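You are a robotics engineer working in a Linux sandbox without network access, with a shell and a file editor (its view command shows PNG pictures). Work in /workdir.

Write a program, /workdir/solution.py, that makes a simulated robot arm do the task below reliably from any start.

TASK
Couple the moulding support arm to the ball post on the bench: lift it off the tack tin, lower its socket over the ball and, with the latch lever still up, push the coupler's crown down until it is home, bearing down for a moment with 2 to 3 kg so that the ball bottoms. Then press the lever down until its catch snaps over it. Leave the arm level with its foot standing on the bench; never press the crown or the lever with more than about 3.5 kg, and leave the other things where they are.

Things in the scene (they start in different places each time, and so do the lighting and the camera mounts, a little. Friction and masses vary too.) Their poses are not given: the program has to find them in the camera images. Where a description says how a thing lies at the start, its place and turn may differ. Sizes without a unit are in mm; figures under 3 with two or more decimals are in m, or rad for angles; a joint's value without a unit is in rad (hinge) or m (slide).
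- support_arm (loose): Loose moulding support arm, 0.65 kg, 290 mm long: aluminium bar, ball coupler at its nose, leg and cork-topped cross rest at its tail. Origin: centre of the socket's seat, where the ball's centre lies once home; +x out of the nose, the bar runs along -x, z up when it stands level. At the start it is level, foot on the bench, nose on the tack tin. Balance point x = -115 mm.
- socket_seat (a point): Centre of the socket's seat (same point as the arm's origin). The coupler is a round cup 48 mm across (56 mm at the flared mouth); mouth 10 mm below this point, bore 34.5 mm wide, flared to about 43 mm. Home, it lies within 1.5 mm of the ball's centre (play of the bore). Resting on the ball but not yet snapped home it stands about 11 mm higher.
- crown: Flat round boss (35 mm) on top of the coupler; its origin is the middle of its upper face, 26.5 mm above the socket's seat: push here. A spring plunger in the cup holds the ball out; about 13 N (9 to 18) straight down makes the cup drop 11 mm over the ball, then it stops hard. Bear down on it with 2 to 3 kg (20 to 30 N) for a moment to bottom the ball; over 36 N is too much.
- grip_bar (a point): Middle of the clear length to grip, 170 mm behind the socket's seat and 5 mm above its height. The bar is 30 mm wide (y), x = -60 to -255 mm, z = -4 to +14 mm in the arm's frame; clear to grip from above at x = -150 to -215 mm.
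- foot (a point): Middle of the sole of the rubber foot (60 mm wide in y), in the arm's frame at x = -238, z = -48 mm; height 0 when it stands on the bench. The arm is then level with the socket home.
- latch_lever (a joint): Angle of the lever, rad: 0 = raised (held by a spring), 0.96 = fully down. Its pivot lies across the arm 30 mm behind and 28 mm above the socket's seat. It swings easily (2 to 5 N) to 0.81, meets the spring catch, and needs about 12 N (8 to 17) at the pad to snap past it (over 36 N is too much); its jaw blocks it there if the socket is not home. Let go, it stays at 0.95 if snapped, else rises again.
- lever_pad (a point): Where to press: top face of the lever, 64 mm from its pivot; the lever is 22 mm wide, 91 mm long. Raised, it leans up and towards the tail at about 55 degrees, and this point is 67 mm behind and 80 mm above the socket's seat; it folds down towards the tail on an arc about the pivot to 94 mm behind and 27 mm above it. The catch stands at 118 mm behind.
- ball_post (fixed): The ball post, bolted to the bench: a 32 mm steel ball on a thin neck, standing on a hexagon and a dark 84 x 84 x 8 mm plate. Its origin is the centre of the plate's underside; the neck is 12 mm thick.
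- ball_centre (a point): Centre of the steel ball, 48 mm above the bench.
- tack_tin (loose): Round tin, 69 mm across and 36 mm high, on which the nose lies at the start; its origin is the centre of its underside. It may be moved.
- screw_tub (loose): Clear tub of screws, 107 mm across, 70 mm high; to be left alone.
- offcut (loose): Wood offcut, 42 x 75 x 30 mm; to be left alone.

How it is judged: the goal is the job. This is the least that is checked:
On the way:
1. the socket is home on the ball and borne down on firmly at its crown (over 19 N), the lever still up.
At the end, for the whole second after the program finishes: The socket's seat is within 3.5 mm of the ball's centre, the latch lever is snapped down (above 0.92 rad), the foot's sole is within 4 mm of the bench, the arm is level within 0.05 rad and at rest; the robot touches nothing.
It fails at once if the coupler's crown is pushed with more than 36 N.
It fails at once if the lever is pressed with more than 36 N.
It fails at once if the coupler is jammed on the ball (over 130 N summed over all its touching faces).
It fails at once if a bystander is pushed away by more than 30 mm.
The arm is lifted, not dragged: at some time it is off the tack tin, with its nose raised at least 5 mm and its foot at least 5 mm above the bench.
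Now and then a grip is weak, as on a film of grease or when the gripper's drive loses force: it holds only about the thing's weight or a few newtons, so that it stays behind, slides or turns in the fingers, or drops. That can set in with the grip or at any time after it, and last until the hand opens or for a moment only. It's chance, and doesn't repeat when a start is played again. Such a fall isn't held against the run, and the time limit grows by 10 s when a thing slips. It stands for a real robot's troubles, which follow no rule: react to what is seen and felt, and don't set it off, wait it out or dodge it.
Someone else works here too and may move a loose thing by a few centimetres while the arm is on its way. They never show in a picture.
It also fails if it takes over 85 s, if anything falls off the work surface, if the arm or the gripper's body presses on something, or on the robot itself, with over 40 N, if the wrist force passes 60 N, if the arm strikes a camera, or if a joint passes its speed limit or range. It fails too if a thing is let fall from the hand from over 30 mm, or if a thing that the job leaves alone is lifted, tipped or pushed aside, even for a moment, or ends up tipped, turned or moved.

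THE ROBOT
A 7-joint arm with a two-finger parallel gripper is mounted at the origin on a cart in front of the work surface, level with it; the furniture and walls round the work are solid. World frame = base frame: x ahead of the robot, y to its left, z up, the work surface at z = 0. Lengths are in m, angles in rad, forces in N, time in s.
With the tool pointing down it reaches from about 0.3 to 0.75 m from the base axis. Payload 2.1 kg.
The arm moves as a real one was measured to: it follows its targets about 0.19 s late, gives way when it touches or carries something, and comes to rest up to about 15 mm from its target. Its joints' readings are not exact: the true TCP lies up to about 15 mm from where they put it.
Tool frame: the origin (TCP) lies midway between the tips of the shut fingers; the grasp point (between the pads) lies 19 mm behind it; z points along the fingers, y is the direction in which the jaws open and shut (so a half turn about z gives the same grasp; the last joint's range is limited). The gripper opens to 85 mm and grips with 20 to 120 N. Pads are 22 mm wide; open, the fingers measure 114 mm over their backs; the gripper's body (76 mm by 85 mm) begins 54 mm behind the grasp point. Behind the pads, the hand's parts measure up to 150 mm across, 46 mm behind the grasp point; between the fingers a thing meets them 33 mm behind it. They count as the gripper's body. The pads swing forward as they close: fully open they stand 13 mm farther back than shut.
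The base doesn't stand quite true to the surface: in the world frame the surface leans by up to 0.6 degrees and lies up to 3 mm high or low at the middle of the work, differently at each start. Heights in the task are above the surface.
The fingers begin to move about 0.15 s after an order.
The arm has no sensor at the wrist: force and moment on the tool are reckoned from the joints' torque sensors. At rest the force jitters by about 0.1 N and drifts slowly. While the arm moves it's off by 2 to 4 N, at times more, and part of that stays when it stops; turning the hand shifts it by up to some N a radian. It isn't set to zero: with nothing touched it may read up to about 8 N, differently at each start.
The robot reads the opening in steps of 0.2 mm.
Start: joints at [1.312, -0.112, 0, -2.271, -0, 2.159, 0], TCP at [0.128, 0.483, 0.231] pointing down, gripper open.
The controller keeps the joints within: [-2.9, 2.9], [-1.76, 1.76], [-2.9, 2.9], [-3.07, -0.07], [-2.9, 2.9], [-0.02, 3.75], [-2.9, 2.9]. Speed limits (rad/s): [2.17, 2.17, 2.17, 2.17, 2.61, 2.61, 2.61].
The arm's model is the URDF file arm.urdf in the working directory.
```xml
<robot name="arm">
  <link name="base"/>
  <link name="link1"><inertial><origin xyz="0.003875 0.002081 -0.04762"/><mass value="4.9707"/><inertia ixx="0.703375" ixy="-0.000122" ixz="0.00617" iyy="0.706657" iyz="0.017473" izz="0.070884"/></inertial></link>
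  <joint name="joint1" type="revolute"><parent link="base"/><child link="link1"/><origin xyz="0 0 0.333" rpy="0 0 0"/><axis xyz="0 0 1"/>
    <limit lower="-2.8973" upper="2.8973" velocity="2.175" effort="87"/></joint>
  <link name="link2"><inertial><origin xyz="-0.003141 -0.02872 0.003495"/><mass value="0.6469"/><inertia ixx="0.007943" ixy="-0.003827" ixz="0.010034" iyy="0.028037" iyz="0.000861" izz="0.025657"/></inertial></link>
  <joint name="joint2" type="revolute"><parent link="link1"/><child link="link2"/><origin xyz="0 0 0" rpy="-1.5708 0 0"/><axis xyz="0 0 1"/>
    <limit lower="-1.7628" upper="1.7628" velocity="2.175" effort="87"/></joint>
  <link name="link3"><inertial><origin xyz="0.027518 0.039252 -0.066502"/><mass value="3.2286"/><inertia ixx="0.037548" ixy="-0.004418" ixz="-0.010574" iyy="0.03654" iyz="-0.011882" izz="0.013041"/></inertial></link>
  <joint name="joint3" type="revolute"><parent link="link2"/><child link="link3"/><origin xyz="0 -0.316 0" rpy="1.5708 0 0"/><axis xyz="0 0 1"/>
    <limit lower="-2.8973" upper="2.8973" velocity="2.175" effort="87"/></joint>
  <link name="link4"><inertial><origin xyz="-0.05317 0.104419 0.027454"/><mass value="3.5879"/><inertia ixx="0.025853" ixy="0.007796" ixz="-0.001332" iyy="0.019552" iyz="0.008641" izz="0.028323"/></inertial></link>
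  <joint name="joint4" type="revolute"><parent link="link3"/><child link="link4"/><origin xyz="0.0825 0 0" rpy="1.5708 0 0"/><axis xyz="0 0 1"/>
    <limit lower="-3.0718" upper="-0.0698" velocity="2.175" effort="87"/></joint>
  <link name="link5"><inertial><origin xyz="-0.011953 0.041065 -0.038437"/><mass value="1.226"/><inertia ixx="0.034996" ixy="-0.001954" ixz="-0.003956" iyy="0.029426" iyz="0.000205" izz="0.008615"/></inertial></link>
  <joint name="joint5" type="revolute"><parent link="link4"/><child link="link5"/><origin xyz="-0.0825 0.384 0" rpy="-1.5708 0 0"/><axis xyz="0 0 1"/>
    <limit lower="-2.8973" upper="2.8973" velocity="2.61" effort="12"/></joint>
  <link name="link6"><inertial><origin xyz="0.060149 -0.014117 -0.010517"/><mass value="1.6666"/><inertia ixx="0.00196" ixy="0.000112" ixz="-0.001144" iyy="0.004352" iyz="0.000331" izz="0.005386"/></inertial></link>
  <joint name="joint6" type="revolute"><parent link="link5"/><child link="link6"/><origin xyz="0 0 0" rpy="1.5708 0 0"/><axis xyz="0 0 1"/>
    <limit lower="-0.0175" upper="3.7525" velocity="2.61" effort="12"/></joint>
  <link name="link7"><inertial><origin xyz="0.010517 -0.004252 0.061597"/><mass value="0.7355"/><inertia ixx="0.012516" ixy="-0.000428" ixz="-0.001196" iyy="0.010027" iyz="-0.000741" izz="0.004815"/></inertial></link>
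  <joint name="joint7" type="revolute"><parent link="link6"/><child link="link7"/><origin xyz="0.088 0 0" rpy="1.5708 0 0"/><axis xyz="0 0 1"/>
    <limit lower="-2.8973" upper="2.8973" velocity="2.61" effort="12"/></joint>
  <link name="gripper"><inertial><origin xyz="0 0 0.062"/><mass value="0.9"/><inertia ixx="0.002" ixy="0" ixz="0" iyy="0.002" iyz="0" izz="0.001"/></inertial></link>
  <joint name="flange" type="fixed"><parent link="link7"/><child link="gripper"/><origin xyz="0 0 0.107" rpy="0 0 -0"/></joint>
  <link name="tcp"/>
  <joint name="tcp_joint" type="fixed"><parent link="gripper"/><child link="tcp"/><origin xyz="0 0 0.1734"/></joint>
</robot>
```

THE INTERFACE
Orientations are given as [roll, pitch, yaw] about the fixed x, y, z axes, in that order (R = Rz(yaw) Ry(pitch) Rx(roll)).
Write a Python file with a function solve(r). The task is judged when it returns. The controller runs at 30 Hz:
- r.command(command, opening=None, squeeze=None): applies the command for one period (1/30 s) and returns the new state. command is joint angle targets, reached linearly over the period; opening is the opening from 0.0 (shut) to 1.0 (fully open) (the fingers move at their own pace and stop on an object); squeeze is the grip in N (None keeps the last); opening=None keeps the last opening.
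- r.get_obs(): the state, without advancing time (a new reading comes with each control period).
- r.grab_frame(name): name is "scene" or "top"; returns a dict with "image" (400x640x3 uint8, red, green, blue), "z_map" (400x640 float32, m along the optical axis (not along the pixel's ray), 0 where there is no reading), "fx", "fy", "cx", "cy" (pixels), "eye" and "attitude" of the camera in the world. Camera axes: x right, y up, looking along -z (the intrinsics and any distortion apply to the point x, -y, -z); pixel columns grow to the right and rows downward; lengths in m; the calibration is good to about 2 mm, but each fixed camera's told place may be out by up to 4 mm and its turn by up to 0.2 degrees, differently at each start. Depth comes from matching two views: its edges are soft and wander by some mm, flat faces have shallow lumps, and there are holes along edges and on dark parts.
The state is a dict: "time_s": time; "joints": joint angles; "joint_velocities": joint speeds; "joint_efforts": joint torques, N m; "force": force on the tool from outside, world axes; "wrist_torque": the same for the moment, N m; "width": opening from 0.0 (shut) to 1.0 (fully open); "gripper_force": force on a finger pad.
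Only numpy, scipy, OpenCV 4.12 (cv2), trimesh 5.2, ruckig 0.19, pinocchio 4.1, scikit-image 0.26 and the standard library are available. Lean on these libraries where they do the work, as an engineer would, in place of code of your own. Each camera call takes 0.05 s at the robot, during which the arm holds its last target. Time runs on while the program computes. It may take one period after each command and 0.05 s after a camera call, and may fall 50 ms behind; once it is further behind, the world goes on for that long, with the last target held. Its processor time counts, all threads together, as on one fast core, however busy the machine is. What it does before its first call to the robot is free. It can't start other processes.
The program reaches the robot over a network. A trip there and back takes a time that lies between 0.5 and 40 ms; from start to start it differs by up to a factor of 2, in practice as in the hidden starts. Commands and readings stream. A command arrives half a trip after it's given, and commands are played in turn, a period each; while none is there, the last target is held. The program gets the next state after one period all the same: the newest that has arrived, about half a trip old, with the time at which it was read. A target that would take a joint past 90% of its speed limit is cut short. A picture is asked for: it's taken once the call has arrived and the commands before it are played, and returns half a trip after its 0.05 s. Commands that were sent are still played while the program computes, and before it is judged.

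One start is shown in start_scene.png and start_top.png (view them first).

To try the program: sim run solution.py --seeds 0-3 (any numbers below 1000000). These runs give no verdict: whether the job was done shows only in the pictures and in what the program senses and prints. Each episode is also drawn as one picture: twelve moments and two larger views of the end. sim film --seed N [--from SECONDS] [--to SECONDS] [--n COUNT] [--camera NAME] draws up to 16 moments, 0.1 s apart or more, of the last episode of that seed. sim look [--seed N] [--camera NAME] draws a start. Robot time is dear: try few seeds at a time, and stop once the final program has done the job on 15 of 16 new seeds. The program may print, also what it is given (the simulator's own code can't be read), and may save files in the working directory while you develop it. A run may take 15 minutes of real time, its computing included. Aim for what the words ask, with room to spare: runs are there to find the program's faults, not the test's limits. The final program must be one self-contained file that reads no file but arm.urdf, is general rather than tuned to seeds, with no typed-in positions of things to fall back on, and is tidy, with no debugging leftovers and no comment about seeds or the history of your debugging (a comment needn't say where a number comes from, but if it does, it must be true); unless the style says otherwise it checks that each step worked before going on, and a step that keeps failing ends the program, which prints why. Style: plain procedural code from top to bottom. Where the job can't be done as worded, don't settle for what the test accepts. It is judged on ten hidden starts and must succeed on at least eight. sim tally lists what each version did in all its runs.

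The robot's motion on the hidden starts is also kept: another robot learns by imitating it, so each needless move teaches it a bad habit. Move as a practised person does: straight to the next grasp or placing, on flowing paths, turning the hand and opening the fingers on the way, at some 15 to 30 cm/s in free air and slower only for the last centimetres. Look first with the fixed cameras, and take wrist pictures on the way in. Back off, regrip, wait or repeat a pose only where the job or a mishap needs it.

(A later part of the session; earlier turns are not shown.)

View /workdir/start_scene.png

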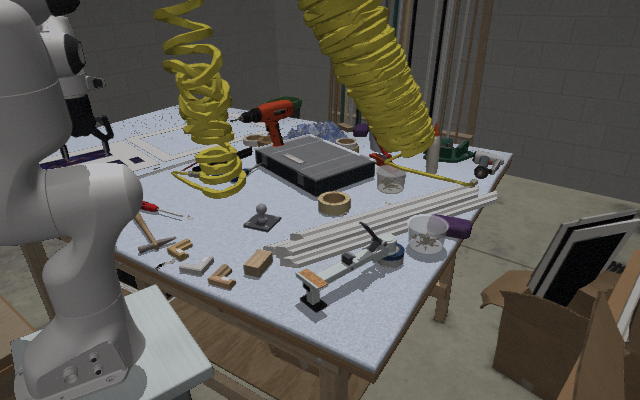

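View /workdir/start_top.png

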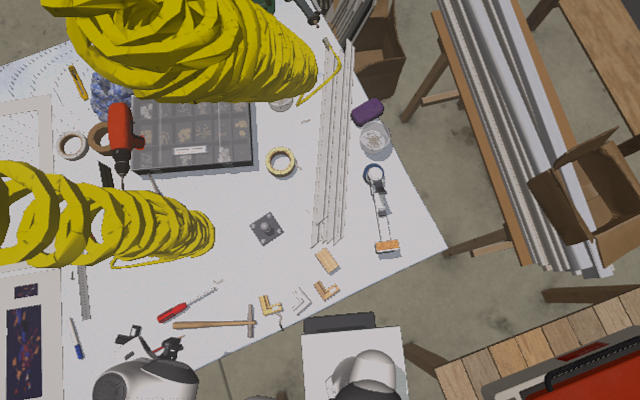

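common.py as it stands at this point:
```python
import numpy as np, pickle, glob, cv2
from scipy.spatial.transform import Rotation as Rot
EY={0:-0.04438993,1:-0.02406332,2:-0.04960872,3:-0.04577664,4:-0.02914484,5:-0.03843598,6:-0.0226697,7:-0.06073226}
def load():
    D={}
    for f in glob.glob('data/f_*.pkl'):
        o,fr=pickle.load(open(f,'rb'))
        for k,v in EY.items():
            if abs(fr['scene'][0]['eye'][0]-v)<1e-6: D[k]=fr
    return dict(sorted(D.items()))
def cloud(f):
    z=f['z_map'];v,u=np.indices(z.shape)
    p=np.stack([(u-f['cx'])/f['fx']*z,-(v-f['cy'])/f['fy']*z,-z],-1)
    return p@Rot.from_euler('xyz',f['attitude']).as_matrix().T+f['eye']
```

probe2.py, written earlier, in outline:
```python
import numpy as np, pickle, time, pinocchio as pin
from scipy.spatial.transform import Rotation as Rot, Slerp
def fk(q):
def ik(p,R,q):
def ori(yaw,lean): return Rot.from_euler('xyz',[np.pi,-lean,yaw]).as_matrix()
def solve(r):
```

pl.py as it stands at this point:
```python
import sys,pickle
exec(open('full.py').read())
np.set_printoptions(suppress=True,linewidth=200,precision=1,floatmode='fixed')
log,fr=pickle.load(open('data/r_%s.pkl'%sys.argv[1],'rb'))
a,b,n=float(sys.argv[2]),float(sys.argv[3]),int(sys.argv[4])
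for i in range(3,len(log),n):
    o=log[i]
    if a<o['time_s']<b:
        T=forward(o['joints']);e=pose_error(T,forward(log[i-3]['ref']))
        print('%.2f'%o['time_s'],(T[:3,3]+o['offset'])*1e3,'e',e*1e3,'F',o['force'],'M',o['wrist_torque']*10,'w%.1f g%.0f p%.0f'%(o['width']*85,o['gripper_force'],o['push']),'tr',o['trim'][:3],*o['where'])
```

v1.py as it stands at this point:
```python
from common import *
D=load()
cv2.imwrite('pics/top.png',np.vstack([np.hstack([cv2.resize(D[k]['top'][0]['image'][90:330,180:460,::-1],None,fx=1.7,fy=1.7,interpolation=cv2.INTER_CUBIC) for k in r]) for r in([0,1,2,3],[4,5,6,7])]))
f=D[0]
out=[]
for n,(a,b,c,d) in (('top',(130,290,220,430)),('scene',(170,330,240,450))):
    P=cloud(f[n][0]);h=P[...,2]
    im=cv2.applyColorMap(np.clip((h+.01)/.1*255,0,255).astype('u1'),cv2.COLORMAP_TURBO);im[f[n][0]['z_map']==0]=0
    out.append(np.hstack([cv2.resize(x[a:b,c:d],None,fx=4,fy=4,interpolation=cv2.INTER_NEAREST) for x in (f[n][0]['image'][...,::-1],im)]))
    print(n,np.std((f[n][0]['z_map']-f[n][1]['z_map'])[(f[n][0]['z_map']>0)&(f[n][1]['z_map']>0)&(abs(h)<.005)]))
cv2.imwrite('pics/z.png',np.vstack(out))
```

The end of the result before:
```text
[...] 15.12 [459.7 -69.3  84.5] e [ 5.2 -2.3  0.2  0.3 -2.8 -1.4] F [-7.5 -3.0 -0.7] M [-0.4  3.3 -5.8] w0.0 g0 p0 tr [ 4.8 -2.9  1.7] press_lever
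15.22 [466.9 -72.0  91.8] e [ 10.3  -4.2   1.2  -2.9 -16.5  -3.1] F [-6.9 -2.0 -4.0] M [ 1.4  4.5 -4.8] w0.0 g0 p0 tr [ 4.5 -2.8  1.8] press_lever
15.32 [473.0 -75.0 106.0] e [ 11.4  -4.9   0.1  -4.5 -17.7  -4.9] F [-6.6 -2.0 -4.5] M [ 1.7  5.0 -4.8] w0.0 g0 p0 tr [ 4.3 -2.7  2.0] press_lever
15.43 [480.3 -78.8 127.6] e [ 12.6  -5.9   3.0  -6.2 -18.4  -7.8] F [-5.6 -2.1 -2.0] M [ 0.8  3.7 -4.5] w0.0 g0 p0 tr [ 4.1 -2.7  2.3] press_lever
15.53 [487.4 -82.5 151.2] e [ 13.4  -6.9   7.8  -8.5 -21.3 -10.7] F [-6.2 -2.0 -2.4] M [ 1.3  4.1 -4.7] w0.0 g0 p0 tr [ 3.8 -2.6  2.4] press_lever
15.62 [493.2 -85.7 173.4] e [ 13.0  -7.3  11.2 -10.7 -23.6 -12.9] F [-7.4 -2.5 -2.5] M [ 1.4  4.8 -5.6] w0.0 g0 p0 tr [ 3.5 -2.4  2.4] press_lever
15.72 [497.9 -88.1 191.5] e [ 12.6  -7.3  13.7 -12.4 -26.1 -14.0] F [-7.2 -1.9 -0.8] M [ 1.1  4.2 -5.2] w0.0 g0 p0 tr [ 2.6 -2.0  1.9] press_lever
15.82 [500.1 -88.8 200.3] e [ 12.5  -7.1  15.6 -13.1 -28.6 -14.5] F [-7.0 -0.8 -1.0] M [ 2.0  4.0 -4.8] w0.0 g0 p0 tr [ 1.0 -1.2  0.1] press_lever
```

```bash
cd /workdir; cat > dyn.py <<'E'
from common import *
import probe2, pinocchio as pin
from scipy.optimize import least_squares
np.set_printoptions(suppress=True,linewidth=160,precision=3)
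M,Dt,F=probe2.M,probe2.Dt,probe2.F
G=M.getFrameId('gripper')
log,sh=pickle.load(open(sorted(glob.glob('data/m_*'))[0],'rb'))
L2,_=pickle.load(open('data/r_24063.pkl','rb'))
segs=[[(c,o['joints'],0) for c,o in log[a:b]] for a,b in((0,80),(238,320),(325,370))]
for a,b in((0,3.13),(4.7,7.05),(8.75,10.3),(15.1,16)):
    segs.append([(o['cmd'],o['joints'],6.4*(4.5<a<5)) for o in L2 if a<o['time_s']<b])
segs=[s for i,s in enumerate(segs) if i not in(4,6)]
Kq=np.diag([40,30,50,25,35,25,10.]);Dq=np.diag([4,6,5,5,3,2,1.])
pre=[]
for s in segs:
    C=np.array([x[0] for x in s]);Q=np.array([x[1] for x in s])
    pre.append((C,Q,[pin.computeFrameJacobian(M,Dt,q,G,pin.LOCAL_WORLD_ALIGNED).copy() for q in Q],[pin.crba(M,Dt,q).copy() for q in Q]))
def sim(x):
  res=[]
  for C,Q,Js,Ms in pre:
    q=Q[0].copy();v=np.zeros(7);out=[q.copy()];n=4;h=1/30/n
    for i in range(1,len(Q)):
        J=Js[i];A=J[:3].T@J[:3];B=J[3:].T@J[3:]
        K=Kq+x[0]*100*A+x[1]*B;D=Dq*x[12]+x[2]*10*A+x[3]*B;Mm=Ms[i]*x[14]+np.eye(7)*x[11]
        for k in range(n):
            s=max(i-1+(k+1)/n-x[13],0);a=int(np.clip(np.floor(s),0,len(Q)-2));c=C[a]+(C[a+1]-C[a])*(s-a)
            v0=v
            for _ in range(3):
                v=np.linalg.solve(Mm+h*D+h*np.diag(x[4:11]/np.sqrt(v*v+.003**2)),Mm@v0+h*K@(c-q))
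            q=q+h*v
        out.append(q.copy())
    E=np.array(out)-Q
    res.append(E.ravel());res.append(5*np.einsum('nij,nj->ni',np.array(Js)[:,:3],E).ravel())
  return np.concatenate(res)
s=least_squares(sim,[4,15,3.7,2,.6,.8,.6,.9,.9,.7,.3,.1,1,1.2,1],max_nfev=15,diff_step=1e-3)
print(s.x,s.fun.std())
E
OMP_NUM_THREADS=1 python dyn.py &
cat > v8.py <<'E'
from common import *
exec(open('full.py').read())
ims={}
for ln in('link5','link6'):
  pts=[]
  for fn in sorted(glob.glob('data/m_*')):
    log,sh=pickle.load(open(fn,'rb'))
    for o,fr in sh[1:]:
        forward(o['joints']);T=DATA.oMf[MODEL.getFrameId(ln)].homogeneous
        for f in fr.values():
            z=f['z_map'];ok=(cv2.dilate(z,np.ones((3,3)))-cv2.erode(z,np.ones((3,3))))<.02
            hs=cv2.cvtColor(f['image'],cv2.COLOR_RGB2HSV)
            pts.append(to_local(T,cloud(f)[ok&(hs[...,1]<90)]))
  P=np.vstack(pts);P=P[(abs(P)<.3).all(1)];row=[]
  for a,b,c in((1,2,0),(0,1,2),(0,2,1)):
    im=np.zeros((600,600,3),'u1');m=abs(P[:,c])<(.06 if c!=1 else .14)
    im[((.3-P[m,b])*1000).astype(int),((P[m,a]+.3)*1000).astype(int)]=255
    im[::50]=(0,120,0);im[:,::50]=(0,120,0);im[300]=im[:,300]=(0,0,255);cv2.putText(im,ln+' '+'xyz'[a]+'xyz'[b],(5,20),0,.6,(0,255,255));row.append(im)
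  ims[ln]=np.hstack(row)
D=load();row=[]
P=np.vstack([cloud(f)[(cv2.dilate(f['z_map'],np.ones((3,3)))-cv2.erode(f['z_map'],np.ones((3,3))))<.04] for k in D for n in D[k] for f in D[k][n][:1]])
P=P[(P[:,0]>.28)&(P[:,0]<.6)&(P[:,1]>.3)&(P[:,1]<.65)&(P[:,2]>.0)&(P[:,2]<1.)]
for a in(0,1):
    im=np.zeros((600,900,3),'u1');im[((P[:,a]-.2)*900).astype(int),(P[:,2]*899).astype(int)]=255;im[::90]=(0,120,0);im[:,::90]=(0,120,0);cv2.putText(im,'xy'[a]+' from .2 down, z right',(5,20),0,.6,(0,255,255));row.append(im)
cv2.imwrite('pics/z.png',np.vstack(list(ims.values())+[np.hstack(row)]))
E
python v8.py; wait; python pl.py 24063 14.4 15 1;python pl.py 24063 11.3 11.8 1
```

View /workdir/pics/z.png

```text
[ 5.622 25.254  5.94   3.598  1.046  1.419  0.482  0.723  0.914  0.806  0.488  0.057  1.318  1.849  1.383] 0.003804602506519165
14.43 [451.1 -63.5  86.0] e [-3.2  3.4  2.2  8.3  1.9  0.7] F [-7.1  0.7  5.5] M [ 6.0  7.2 -4.1] w-0.0 g3 p10 tr [ 3.1 -1.9  0.8] bear_down
14.46 [451.1 -63.4  85.9] e [-3.2  3.4  2.1  8.4  2.2  0.7] F [-7.1  0.7  5.4] M [ 5.6  6.3 -4.2] w-0.0 g3 p11 tr [ 3.3 -2.0  0.8] bear_down
14.49 [451.0 -63.5  85.7] e [-3.3  3.4  1.9  8.4  2.5  0.6] F [-6.6  0.7  5.8] M [ 5.6  4.8 -4.3] w-0.0 g3 p12 tr [ 3.6 -2.1  0.8] bear_down
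14.53 [451.0 -63.5  85.4] e [-3.3  3.4  1.6  8.5  3.2  0.6] F [-6.4  0.9  5.0] M [ 5.9  3.6 -4.3] w-0.0 g3 p13 tr [ 3.8 -2.2  0.8] bear_down
14.56 [450.9 -63.5  84.9] e [-3.4  3.4  1.1  8.7  4.1  0.6] F [-5.9  1.2  6.0] M [ 6.3  3.0 -4.2] w-0.0 g4 p14 tr [ 4.0 -2.3  0.8] bear_down
14.59 [450.9 -63.5  84.4] e [-3.4  3.4  0.6  8.8  5.1  0.5] F [-6.9  1.9  8.5] M [ 8.0  7.1 -3.9] w-0.0 g5 p15 tr [ 4.3 -2.4  0.8] bear_down
14.62 [450.9 -63.5  83.8] e [-3.4  3.4 -0.0  9.0  6.1  0.6] F [-6.2  1.7  6.5] M [ 7.1  4.5 -3.7] w-0.0 g4 p16 tr [ 4.5 -2.5  0.8] bear_down
14.66 [450.7 -63.4  83.1] e [-3.6  3.4 -0.8  9.2  7.7  0.5] F [-4.6  0.9  4.4] M [ 4.9 -1.4 -3.9] w-0.0 g3 p17 tr [ 4.7 -2.6  0.8] bear_down
14.69 [450.6 -63.5  82.1] e [-3.7  3.4 -1.7  9.4  9.5  0.6] F [-4.4  0.7  4.4] M [ 4.6 -1.2 -3.6] w-0.0 g3 p18 tr [ 4.8 -2.7  0.8] bear_down
14.72 [450.3 -63.7  80.9] e [-4.0  3.2 -2.9  9.4 11.8  0.8] F [-4.0  0.4  4.4] M [ 4.1 -1.6 -3.6] w-0.0 g2 p19 tr [ 5.0 -2.8  0.8] bear_down
14.76 [449.8 -64.0  79.4] e [-4.5  2.9 -4.5  9.3 15.1  0.9] F [-4.6 -0.6  0.6] M [ 0.6  0.5 -3.8] w-0.0 g0 p20 tr [ 5.1 -2.8  0.8] bear_down
14.79 [448.8 -64.4  77.2] e [-5.5  2.5 -6.6  9.1 19.1  1.0] F [-4.5  0.6  8.9] M [ 6.7 -2.9 -4.3] w-0.0 g6 p21 tr [ 5.1 -2.9  0.8] bear_down
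14.82 [449.2 -64.6  76.2] e [-5.1  2.3 -7.6  9.0 19.3  0.8] F [-11.2   4.7  21.9] M [17.3 19.5 -4.0] w-0.0 g13 p16 tr [ 5.2 -2.9  0.8] ease_off
14.86 [449.4 -64.4  76.4] e [-4.9  2.5 -7.4  8.9 19.4  0.8] F [-13.6   3.2  20.5] M [12.0 26.4 -3.7] w-0.0 g11 p11 tr [ 5.3 -2.9  0.8] ease_off
14.89 [449.5 -64.4  76.8] e [-4.8  2.4 -7.0  8.3 18.9  0.9] F [-13.9   3.4  15.4] M [12.8 25.5 -3.9] w-0.0 g9 p6 tr [ 5.3 -3.0  0.8] ease_off
14.93 [449.8 -64.5  77.3] e [-4.5  2.3 -6.5  7.7 17.9  0.8] F [-11.8   2.2  10.5] M [ 8.8 18.0 -3.8] w-0.0 g6 p1 tr [ 5.3 -3.0  0.8] ease_off
14.96 [450.3 -64.8  78.0] e [-4.1  2.1 -5.9  6.8 16.5  0.8] F [-9.4  0.7  3.4] M [ 4.7 10.4 -4.1] w-0.0 g3 p0 tr [ 5.3 -3.0  0.8] ease_off
14.99 [451.3 -65.3  78.8] e [-3.0  1.6 -5.0  5.6 14.4  0.8] F [-8.2 -0.4  0.5] M [ 2.8  8.0 -4.3] w-0.0 g1 p0 tr [ 5.3 -3.0  1.1] press_lever
11.32 [ 536.3 -105.2   86.8] e [ 2.7 -3.0  9.4 -7.5 -9.4  0.4] F [-2.0 -4.9 13.6] M [-7.5 -4.4 -3.9] w-0.0 g7 p14 tr [-2.7  2.4  0.4] bear_down
11.36 [ 536.1 -105.2   86.6] e [ 2.6 -2.9  9.2 -7.2 -9.0  0.1] F [-0.4 -5.4 11.9] M [-9.3 -9.1 -4.0] w0.0 g6 p15 tr [-2.7  2.5  0.4] bear_down
11.39 [ 536.0 -105.1   86.1] e [ 2.4 -2.9  8.8 -7.0 -8.3 -0.1] F [ 0.9 -6.5 11.7] M [-12.5 -12.5  -3.7] w0.0 g6 p16 tr [-2.8  2.6  0.4] bear_down
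11.43 [ 535.7 -105.1   85.6] e [ 2.2 -2.9  8.2 -6.8 -7.3 -0.1] F [ 2.0 -7.7 11.2] M [-15.2 -15.3  -4.0] w0.0 g6 p17 tr [-2.8  2.6  0.4] bear_down
11.46 [ 535.5 -105.1   84.8] e [ 1.9 -2.8  7.5 -6.6 -6.0 -0.0] F [ 3.1 -8.7 11.5] M [-18.3 -19.0  -3.7] w0.0 g6 p18 tr [-2.8  2.7  0.4] bear_down
11.49 [ 535.1 -105.0   83.8] e [ 1.6 -2.8  6.4 -6.2 -4.4 -0.1] F [ 3.0 -8.1 10.7] M [-14.8 -16.4  -3.9] w0.0 g5 p19 tr [-2.9  2.8  0.4] bear_down
11.53 [ 534.5 -104.9   82.3] e [ 0.9 -2.7  4.9 -5.6 -1.7 -0.3] F [ 2.2 -8.0  9.0] M [-15.2 -15.4  -3.5] w0.0 g4 p20 tr [-2.9  2.9  0.4] bear_down
11.56 [ 533.6 -104.7   80.2] e [-0.0 -2.4  2.9 -4.8  2.0 -0.2] F [ 0.4 -6.8  7.5] M [-13.4 -11.5  -3.6] w0.0 g4 p21 tr [-3.0  2.9  0.4] bear_down
11.59 [ 532.1 -104.4   77.4] e [-1.4 -2.2  0.0 -3.6  7.1 -0.4] F [-2.1 -7.7 13.8] M [-19.4  -9.5  -3.3] w0.0 g11 p22 tr [-3.1  3.0  0.4] bear_down
11.62 [ 532.2 -104.5   77.1] e [-1.4 -2.3 -0.3 -3.4  8.0 -0.9] F [-3.0 -6.3 15.1] M [-10.0   0.4  -3.9] w0.0 g7 p23 tr [-3.1  3.1  0.4] bear_down
11.66 [ 532.1 -104.5   77.1] e [-1.5 -2.3 -0.3 -3.1  8.2 -1.2] F [-2.3 -7.4 19.8] M [-14.6  -2.3  -3.5] w0.0 g11 p24 tr [-3.2  3.2  0.4] bear_down
11.69 [ 532.1 -104.5   77.1] e [-1.5 -2.3 -0.3 -3.2  8.2 -1.1] F [-2.9 -7.2 20.4] M [-13.5  -1.1  -3.5] w0.0 g11 p25 tr [-3.3  3.3  0.4] bear_down
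11.72 [ 532.1 -104.5   77.1] e [-1.5 -2.3 -0.3 -3.1  8.3 -1.2] F [-2.9 -7.3 20.3] M [-13.7  -0.9  -3.5] w0.0 g11 p26 tr [-3.3  3.4  0.4] bear_down
11.76 [ 532.1 -104.5   77.0] e [-1.5 -2.3 -0.3 -3.1  8.3 -1.1] F [-2.4 -7.2 20.5] M [-13.7  -1.9  -3.6] w0.0 g11 p27 tr [-3.4  3.5  0.4] bear_down
11.79 [ 532.0 -104.5   77.0] e [-1.5 -2.2 -0.4 -3.1  8.4 -1.1] F [-2.3 -7.4 20.8] M [-13.9  -2.6  -3.4] w0.0 g11 p27 tr [-3.5  3.5  0.4] bear_down
```

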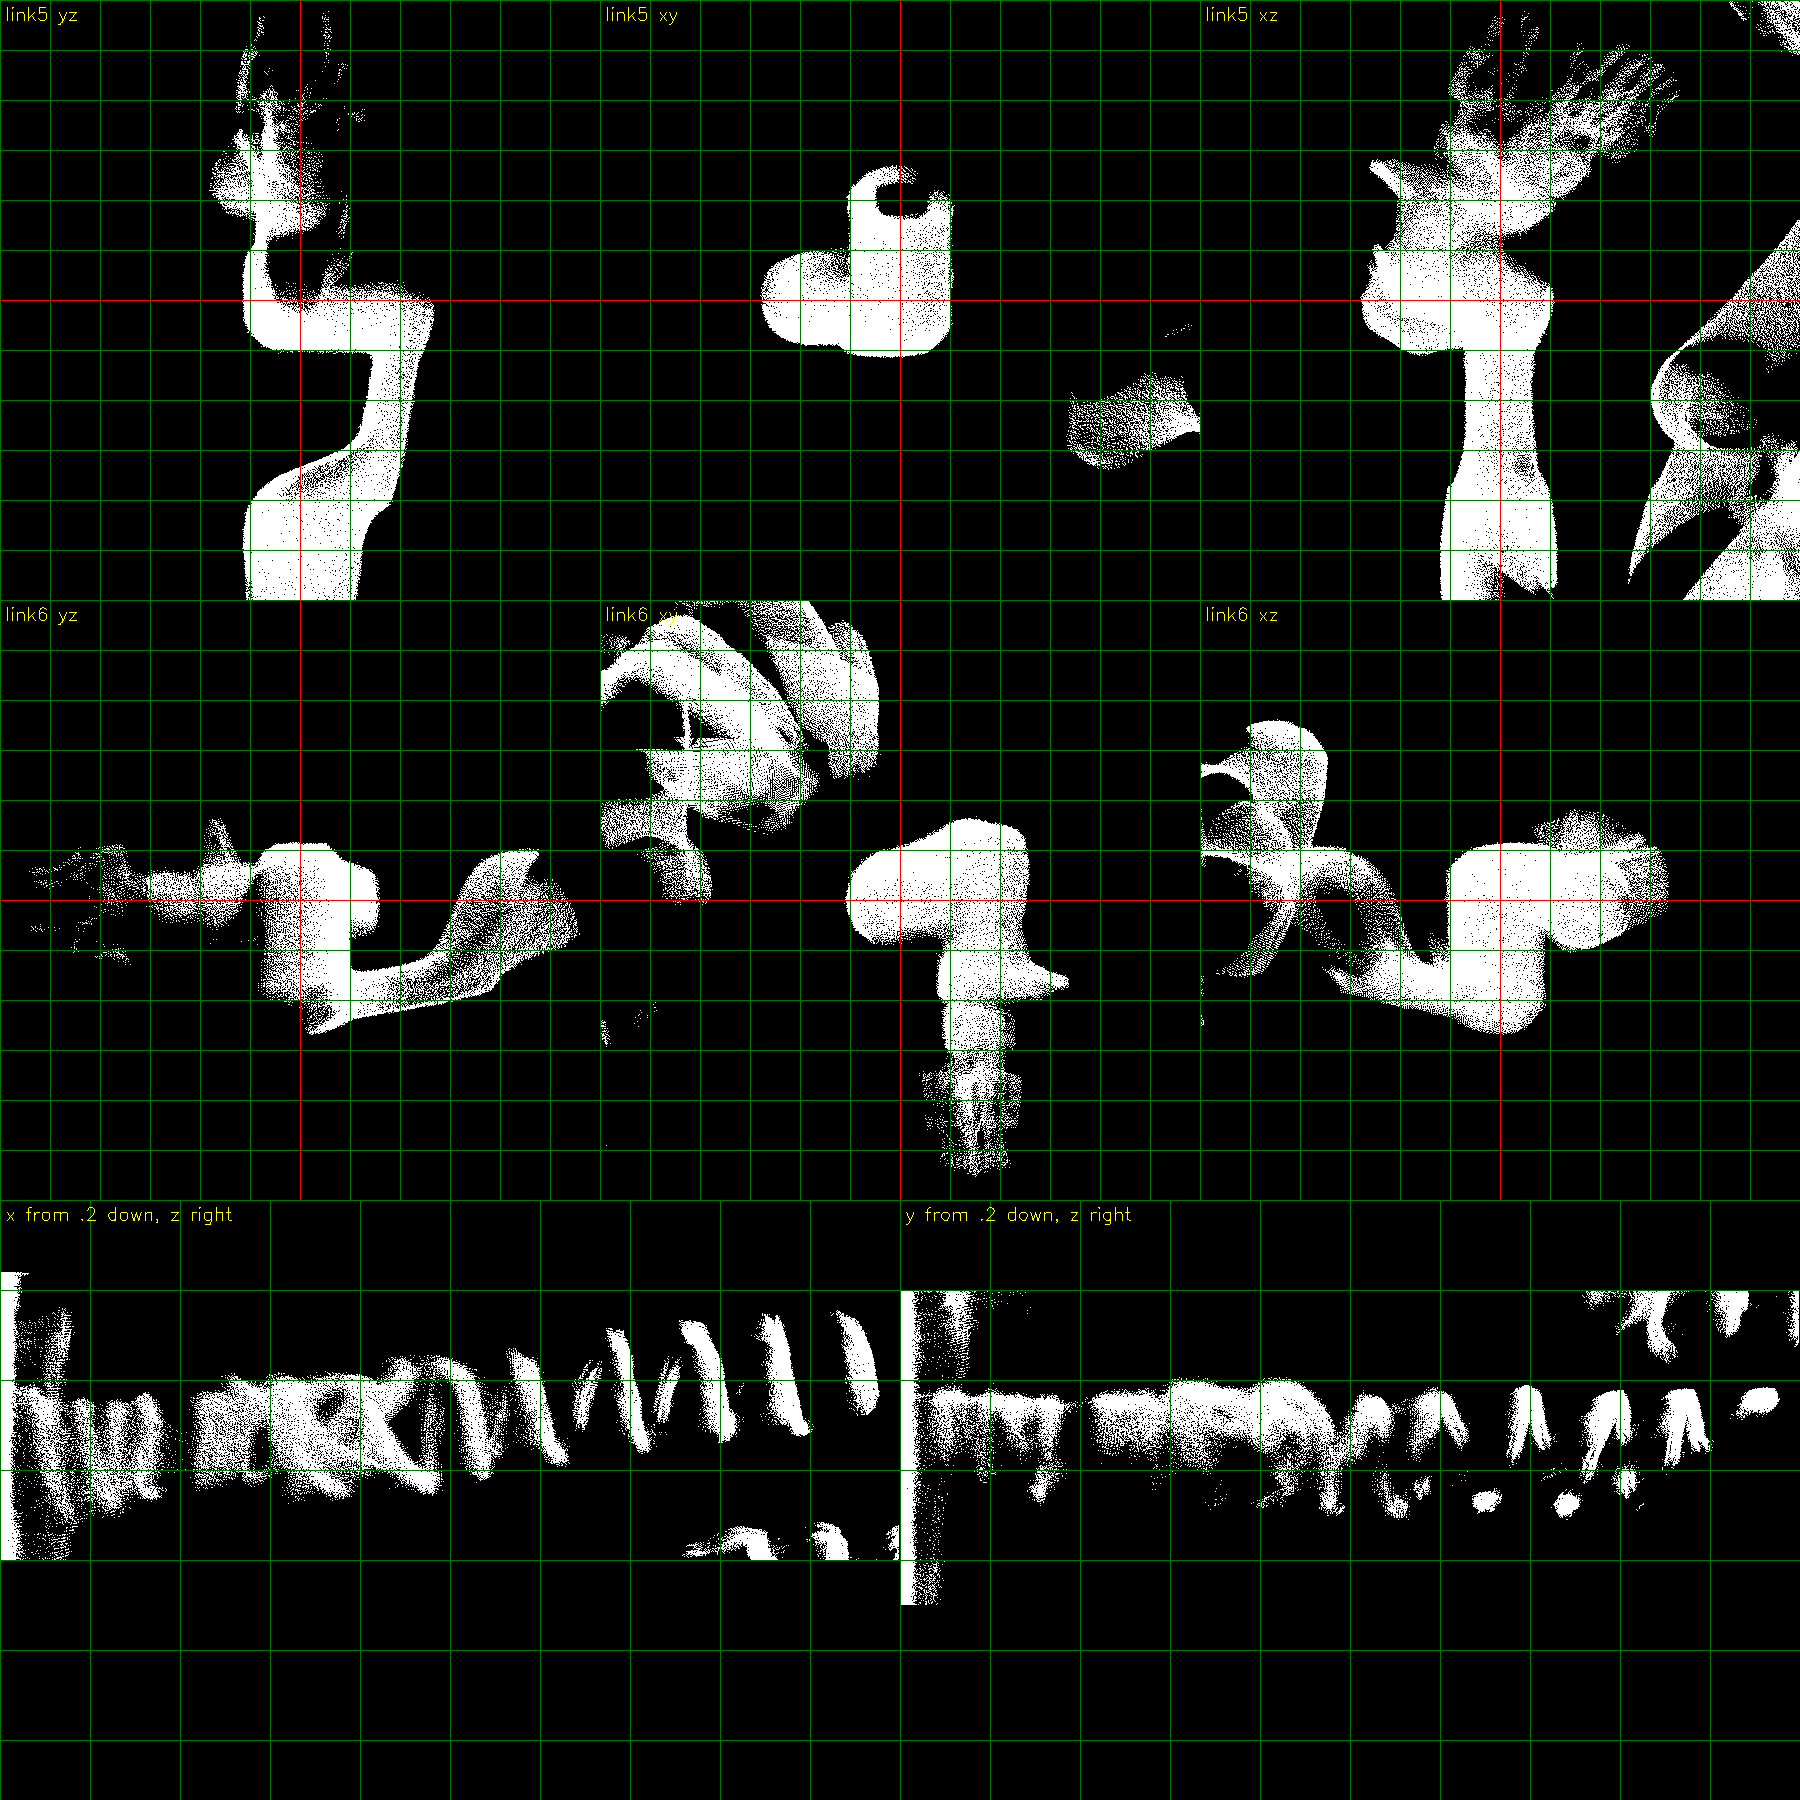

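```bash
cd /workdir; cat > t3.py <<'E'
from common import *
exec(open('full.py').read())
np.set_printoptions(suppress=True,linewidth=200,precision=0)
D=load()
class R:
    def __init__(s,k): s.k=k;s.n=0
    def grab_frame(s,n): s.n+=1;return D[s.k][n][s.n%3]
q0=np.array([1.312,-0.112,0,-2.271,0,2.159,0])
def mk(k):
    s=SimpleNamespace(r=R(k),state={'joints':q0},offset=np.zeros(3),history=[q0]*4);return s,survey(s)
if __name__=='__main__':
 for k in(0,4,5,3):
  s,arm=mk(k);h=choose_heading(s,angles_of(arm)[2]);print(k,h,s.overhead.n)
  goal=frame(s.ball,(0,0,h))
  hs=[goal@frame(p) for p in([0,0,.03],[0,0,.11],[-.085,0,.14],[-.168,0,0])] if k in(0,4) else [grasp_for(arm)[0]@frame([0,0,z]) for z in(0,.11)]
  for roll in(0,.15,.3):
   for sw in(-.9,-.6,-.3,0,.3):
    o=[]
    for H in hs:
        q=inverse(hand_pose(H@frame([0,0,0],(roll,0,0)),sw),np.array([.5,.3,0,-2,0,2.3,0]),20);T=forward(q)
        o.append(min(overhead_room(s,to_world(DATA.oMf[FOREARM].homogeneous,np.array([[0,.085,0],[0,.08,-.08],[0,.06,-.17]])))-[.05,.04,.04]))
        o.append(min(overhead_room(s,to_world(T,np.array([[0,0,z] for z in(.15,.2,.26,.32)])))-.047))
    print(roll,sw,np.array(o)*1e3,np.round(q*100))
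E
OMP_NUM_THREADS=1 python t3.py
```

```text
0 0.6266236327531745 14163
0 -0.9 [-33.  44. -35.  45.   5.  39.  33.  76.] [ 144.   54.  -90. -219.   66.  243.  -54.]
0 -0.6 [-36.  44. -38.  45.  13.  39.  54.  76.] [ 115.   41.  -60. -221.   39.  252.  -36.]
0 -0.3 [-43.  44. -42.  45.  20.  39.  71.  76.] [  84.   35.  -30. -222.   18.  255.  -22.]
0 0 [-37.  44. -43.  45.  27.  39.  85.  76.] [  54.   33.    0. -223.   -0.  256.   -9.]
0 0.3 [-24.  44. -33.  45.  33.  39.  98.  76.] [  23.   35.   30. -222.  -18.  255.    4.]
0.15 -0.9 [-34.  81. -26.  67.  14.  61.  28. 109.] [ 137.   55.  -90. -215.   83.  231.  -71.]
0.15 -0.6 [-31.  81. -25.  67.  22.  61.  43. 109.] [ 109.   42.  -60. -217.   60.  242.  -58.]
0.15 -0.3 [-25.  81. -20.  67.  29.  61.  57. 109.] [  79.   36.  -30. -219.   42.  248.  -46.]
0.15 0 [-16.  81. -14.  67.  36.  61.  71. 109.] [  49.   35.    0. -220.   25.  251.  -34.]
0.15 0.3 [ -3.  81.  -5.  67.  43.  61.  85. 109.] [  19.   36.   30. -220.    8.  253.  -22.]
0.3 -0.9 [ -9.  84.  16.  46.  37.  66.  48. 131.] [ 129.   59.  -90. -210.   96.  216.  -85.]
0.3 -0.6 [  2.  84.  17.  46.  43.  66.  56. 131.] [ 102.   45.  -60. -212.   76.  229.  -74.]
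0.3 -0.3 [ 12.  84.  19.  46.  49.  66.  64. 131.] [  73.   39.  -30. -214.   60.  237.  -64.]
0.3 0 [ 16.  84.  23.  46.  54.  66.  74. 131.] [  44.   37.    0. -215.   45.  242.  -55.]
0.3 0.3 [ 24.  84.  30.  46.  61.  66.  86. 131.] [  14.   39.   30. -217.   29.  246.  -44.]
4 0.2500450650776516 15201
0 -0.9 [-23.  99. -16.  68.  12.  70.  35.  77.] [ 146.   54.  -90. -219.   67.  243.  -15.]
0 -0.6 [-18.  99. -12.  68.  22.  70.  57.  77.] [ 116.   41.  -60. -222.   39.  252.    3.]
0 -0.3 [-8. 99. -4. 68. 31. 70. 74. 77.] [  86.   35.  -30. -223.   18.  256.   17.]
0 0 [ 5. 99.  5. 68. 38. 70. 89. 77.] [  55.   33.    0. -223.   -0.  256.   30.]
0 0.3 [ 20.  99.  15.  68.  46.  70. 102.  77.] [  24.   35.   30. -223.  -18.  256.   43.]
0.15 -0.9 [  5.  78.  19.  44.  34.  92.  38. 113.] [ 141.   52.  -90. -221.   87.  240.  -36.]
0.15 -0.6 [ 17.  78.  22.  44.  43.  92.  55. 113.] [ 112.   40.  -60. -223.   65.  251.  -22.]
0.15 -0.3 [ 23.  78.  28.  44.  50.  92.  69. 113.] [  82.   34.  -30. -225.   46.  257.  -10.]
0.15 0 [ 33.  78.  36.  44.  57.  92.  84. 113.] [  52.   32.    0. -226.   29.  261.    2.]
0.15 0.3 [ 46.  78.  45.  44.  64.  92.  99. 113.] [  20.   33.   30. -227.   10.  262.   15.]
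0.3 -0.9 [ 36.  67.  57.  30.  62.  86.  60. 135.] [ 135.   52.  -90. -221.  106.  232.  -55.]
0.3 -0.6 [ 50.  67.  61.  30.  69.  86.  67. 135.] [ 107.   40.  -60. -223.   87.  245.  -45.]
0.3 -0.3 [ 58.  67.  64.  30.  74.  86.  75. 135.] [  78.   34.  -30. -225.   72.  253.  -36.]
0.3 0 [ 64.  67.  69.  30.  79.  86.  85. 135.] [  48.   32.    0. -227.   58.  258.  -27.]
0.3 0.3 [ 73.  67.  76.  30.  84.  86.  97. 135.] [  17.   34.   30. -228.   41.  263.  -15.]
5 -0.2988795033291016 14665
0 -0.9 [30. 15. 55.  9.] [ 155.   26.  -90. -217.   28.  232.   74.]
0 -0.6 [49. 15. 63.  9.] [ 126.   20.  -60. -218.   15.  233.   83.]
0 -0.3 [65. 15. 68.  9.] [  97.   17.  -30. -218.    7.  234.   89.]
0 0 [78. 15. 72.  9.] [  67.   16.    0. -218.   -0.  234.   93.]
0 0.3 [89. 15. 75.  9.] [  38.   17.   30. -218.   -7.  234.   98.]
0.15 -0.9 [36. 54. 77. 38.] [ 155.   16.  -90. -229.   36.  248.   64.]
0.15 -0.6 [53. 54. 83. 38.] [ 125.   12.  -60. -230.   27.  250.   71.]
0.15 -0.3 [71. 54. 87. 38.] [  95.   11.  -30. -230.   21.  251.   75.]
0.15 0 [89. 54. 91. 38.] [  65.   10.    0. -230.   16.  251.   79.]
0.15 0.3 [107.  54.  94.  38.] [  35.   10.   30. -230.   11.  252.   82.]
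0.3 -0.9 [38. 82. 90. 60.] [ 154.   10.  -90. -239.   55.  263.   45.]
0.3 -0.6 [48. 82. 94. 60.] [ 124.    7.  -60. -239.   49.  265.   50.]
0.3 -0.3 [59. 82. 97. 60.] [  94.    6.  -30. -240.   45.  266.   53.]
0.3 0 [74. 82. 99. 60.] [  64.    6.    0. -240.   41.  266.   55.]
0.3 0.3 [ 97.  82. 102.  60.] [  34.    6.   30. -240.   38.  267.   58.]
3 -0.4549739120620369 14301
0 -0.9 [49. 54. 82. 50.] [ 152.   15.  -90. -227.   17.  236.   53.]
0 -0.6 [71. 54. 87. 50.] [ 123.   12.  -60. -227.    9.  236.   59.]
0 -0.3 [87. 54. 91. 50.] [  93.   10.  -30. -227.    4.  236.   63.]
0 0 [101.  54.  93.  50.] [  63.   10.    0. -227.   -0.  236.   66.]
0 0.3 [113.  54.  96.  50.] [  33.   10.   30. -227.   -4.  236.   69.]
0.15 -0.9 [49. 93. 97. 76.] [ 149.    8.  -90. -235.   30.  247.   39.]
0.15 -0.6 [ 67.  93. 100.  76.] [ 119.    6.  -60. -235.   26.  248.   42.]
0.15 -0.3 [ 83.  93. 103.  76.] [  89.    5.  -30. -236.   23.  248.   45.]
0.15 0 [ 99.  93. 105.  76.] [  59.    5.    0. -236.   20.  248.   46.]
0.15 0.3 [117.  93. 107.  76.] [  29.    5.   30. -236.   18.  249.   48.]
0.3 -0.9 [ 52. 117. 105.  99.] [ 146.    4.  -90. -242.   51.  255.   18.]
0.3 -0.6 [ 61. 117. 107.  99.] [ 116.    3.  -60. -242.   49.  256.   19.]
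0.3 -0.3 [ 71. 117. 108.  99.] [  86.    2.  -30. -242.   48.  256.   20.]
0.3 0 [ 83. 117. 109.  99.] [  56.    2.    0. -242.   47.  256.   21.]
0.3 0.3 [ 98. 117. 110.  99.] [  26.    2.   30. -242.   46.  257.   22.]
```

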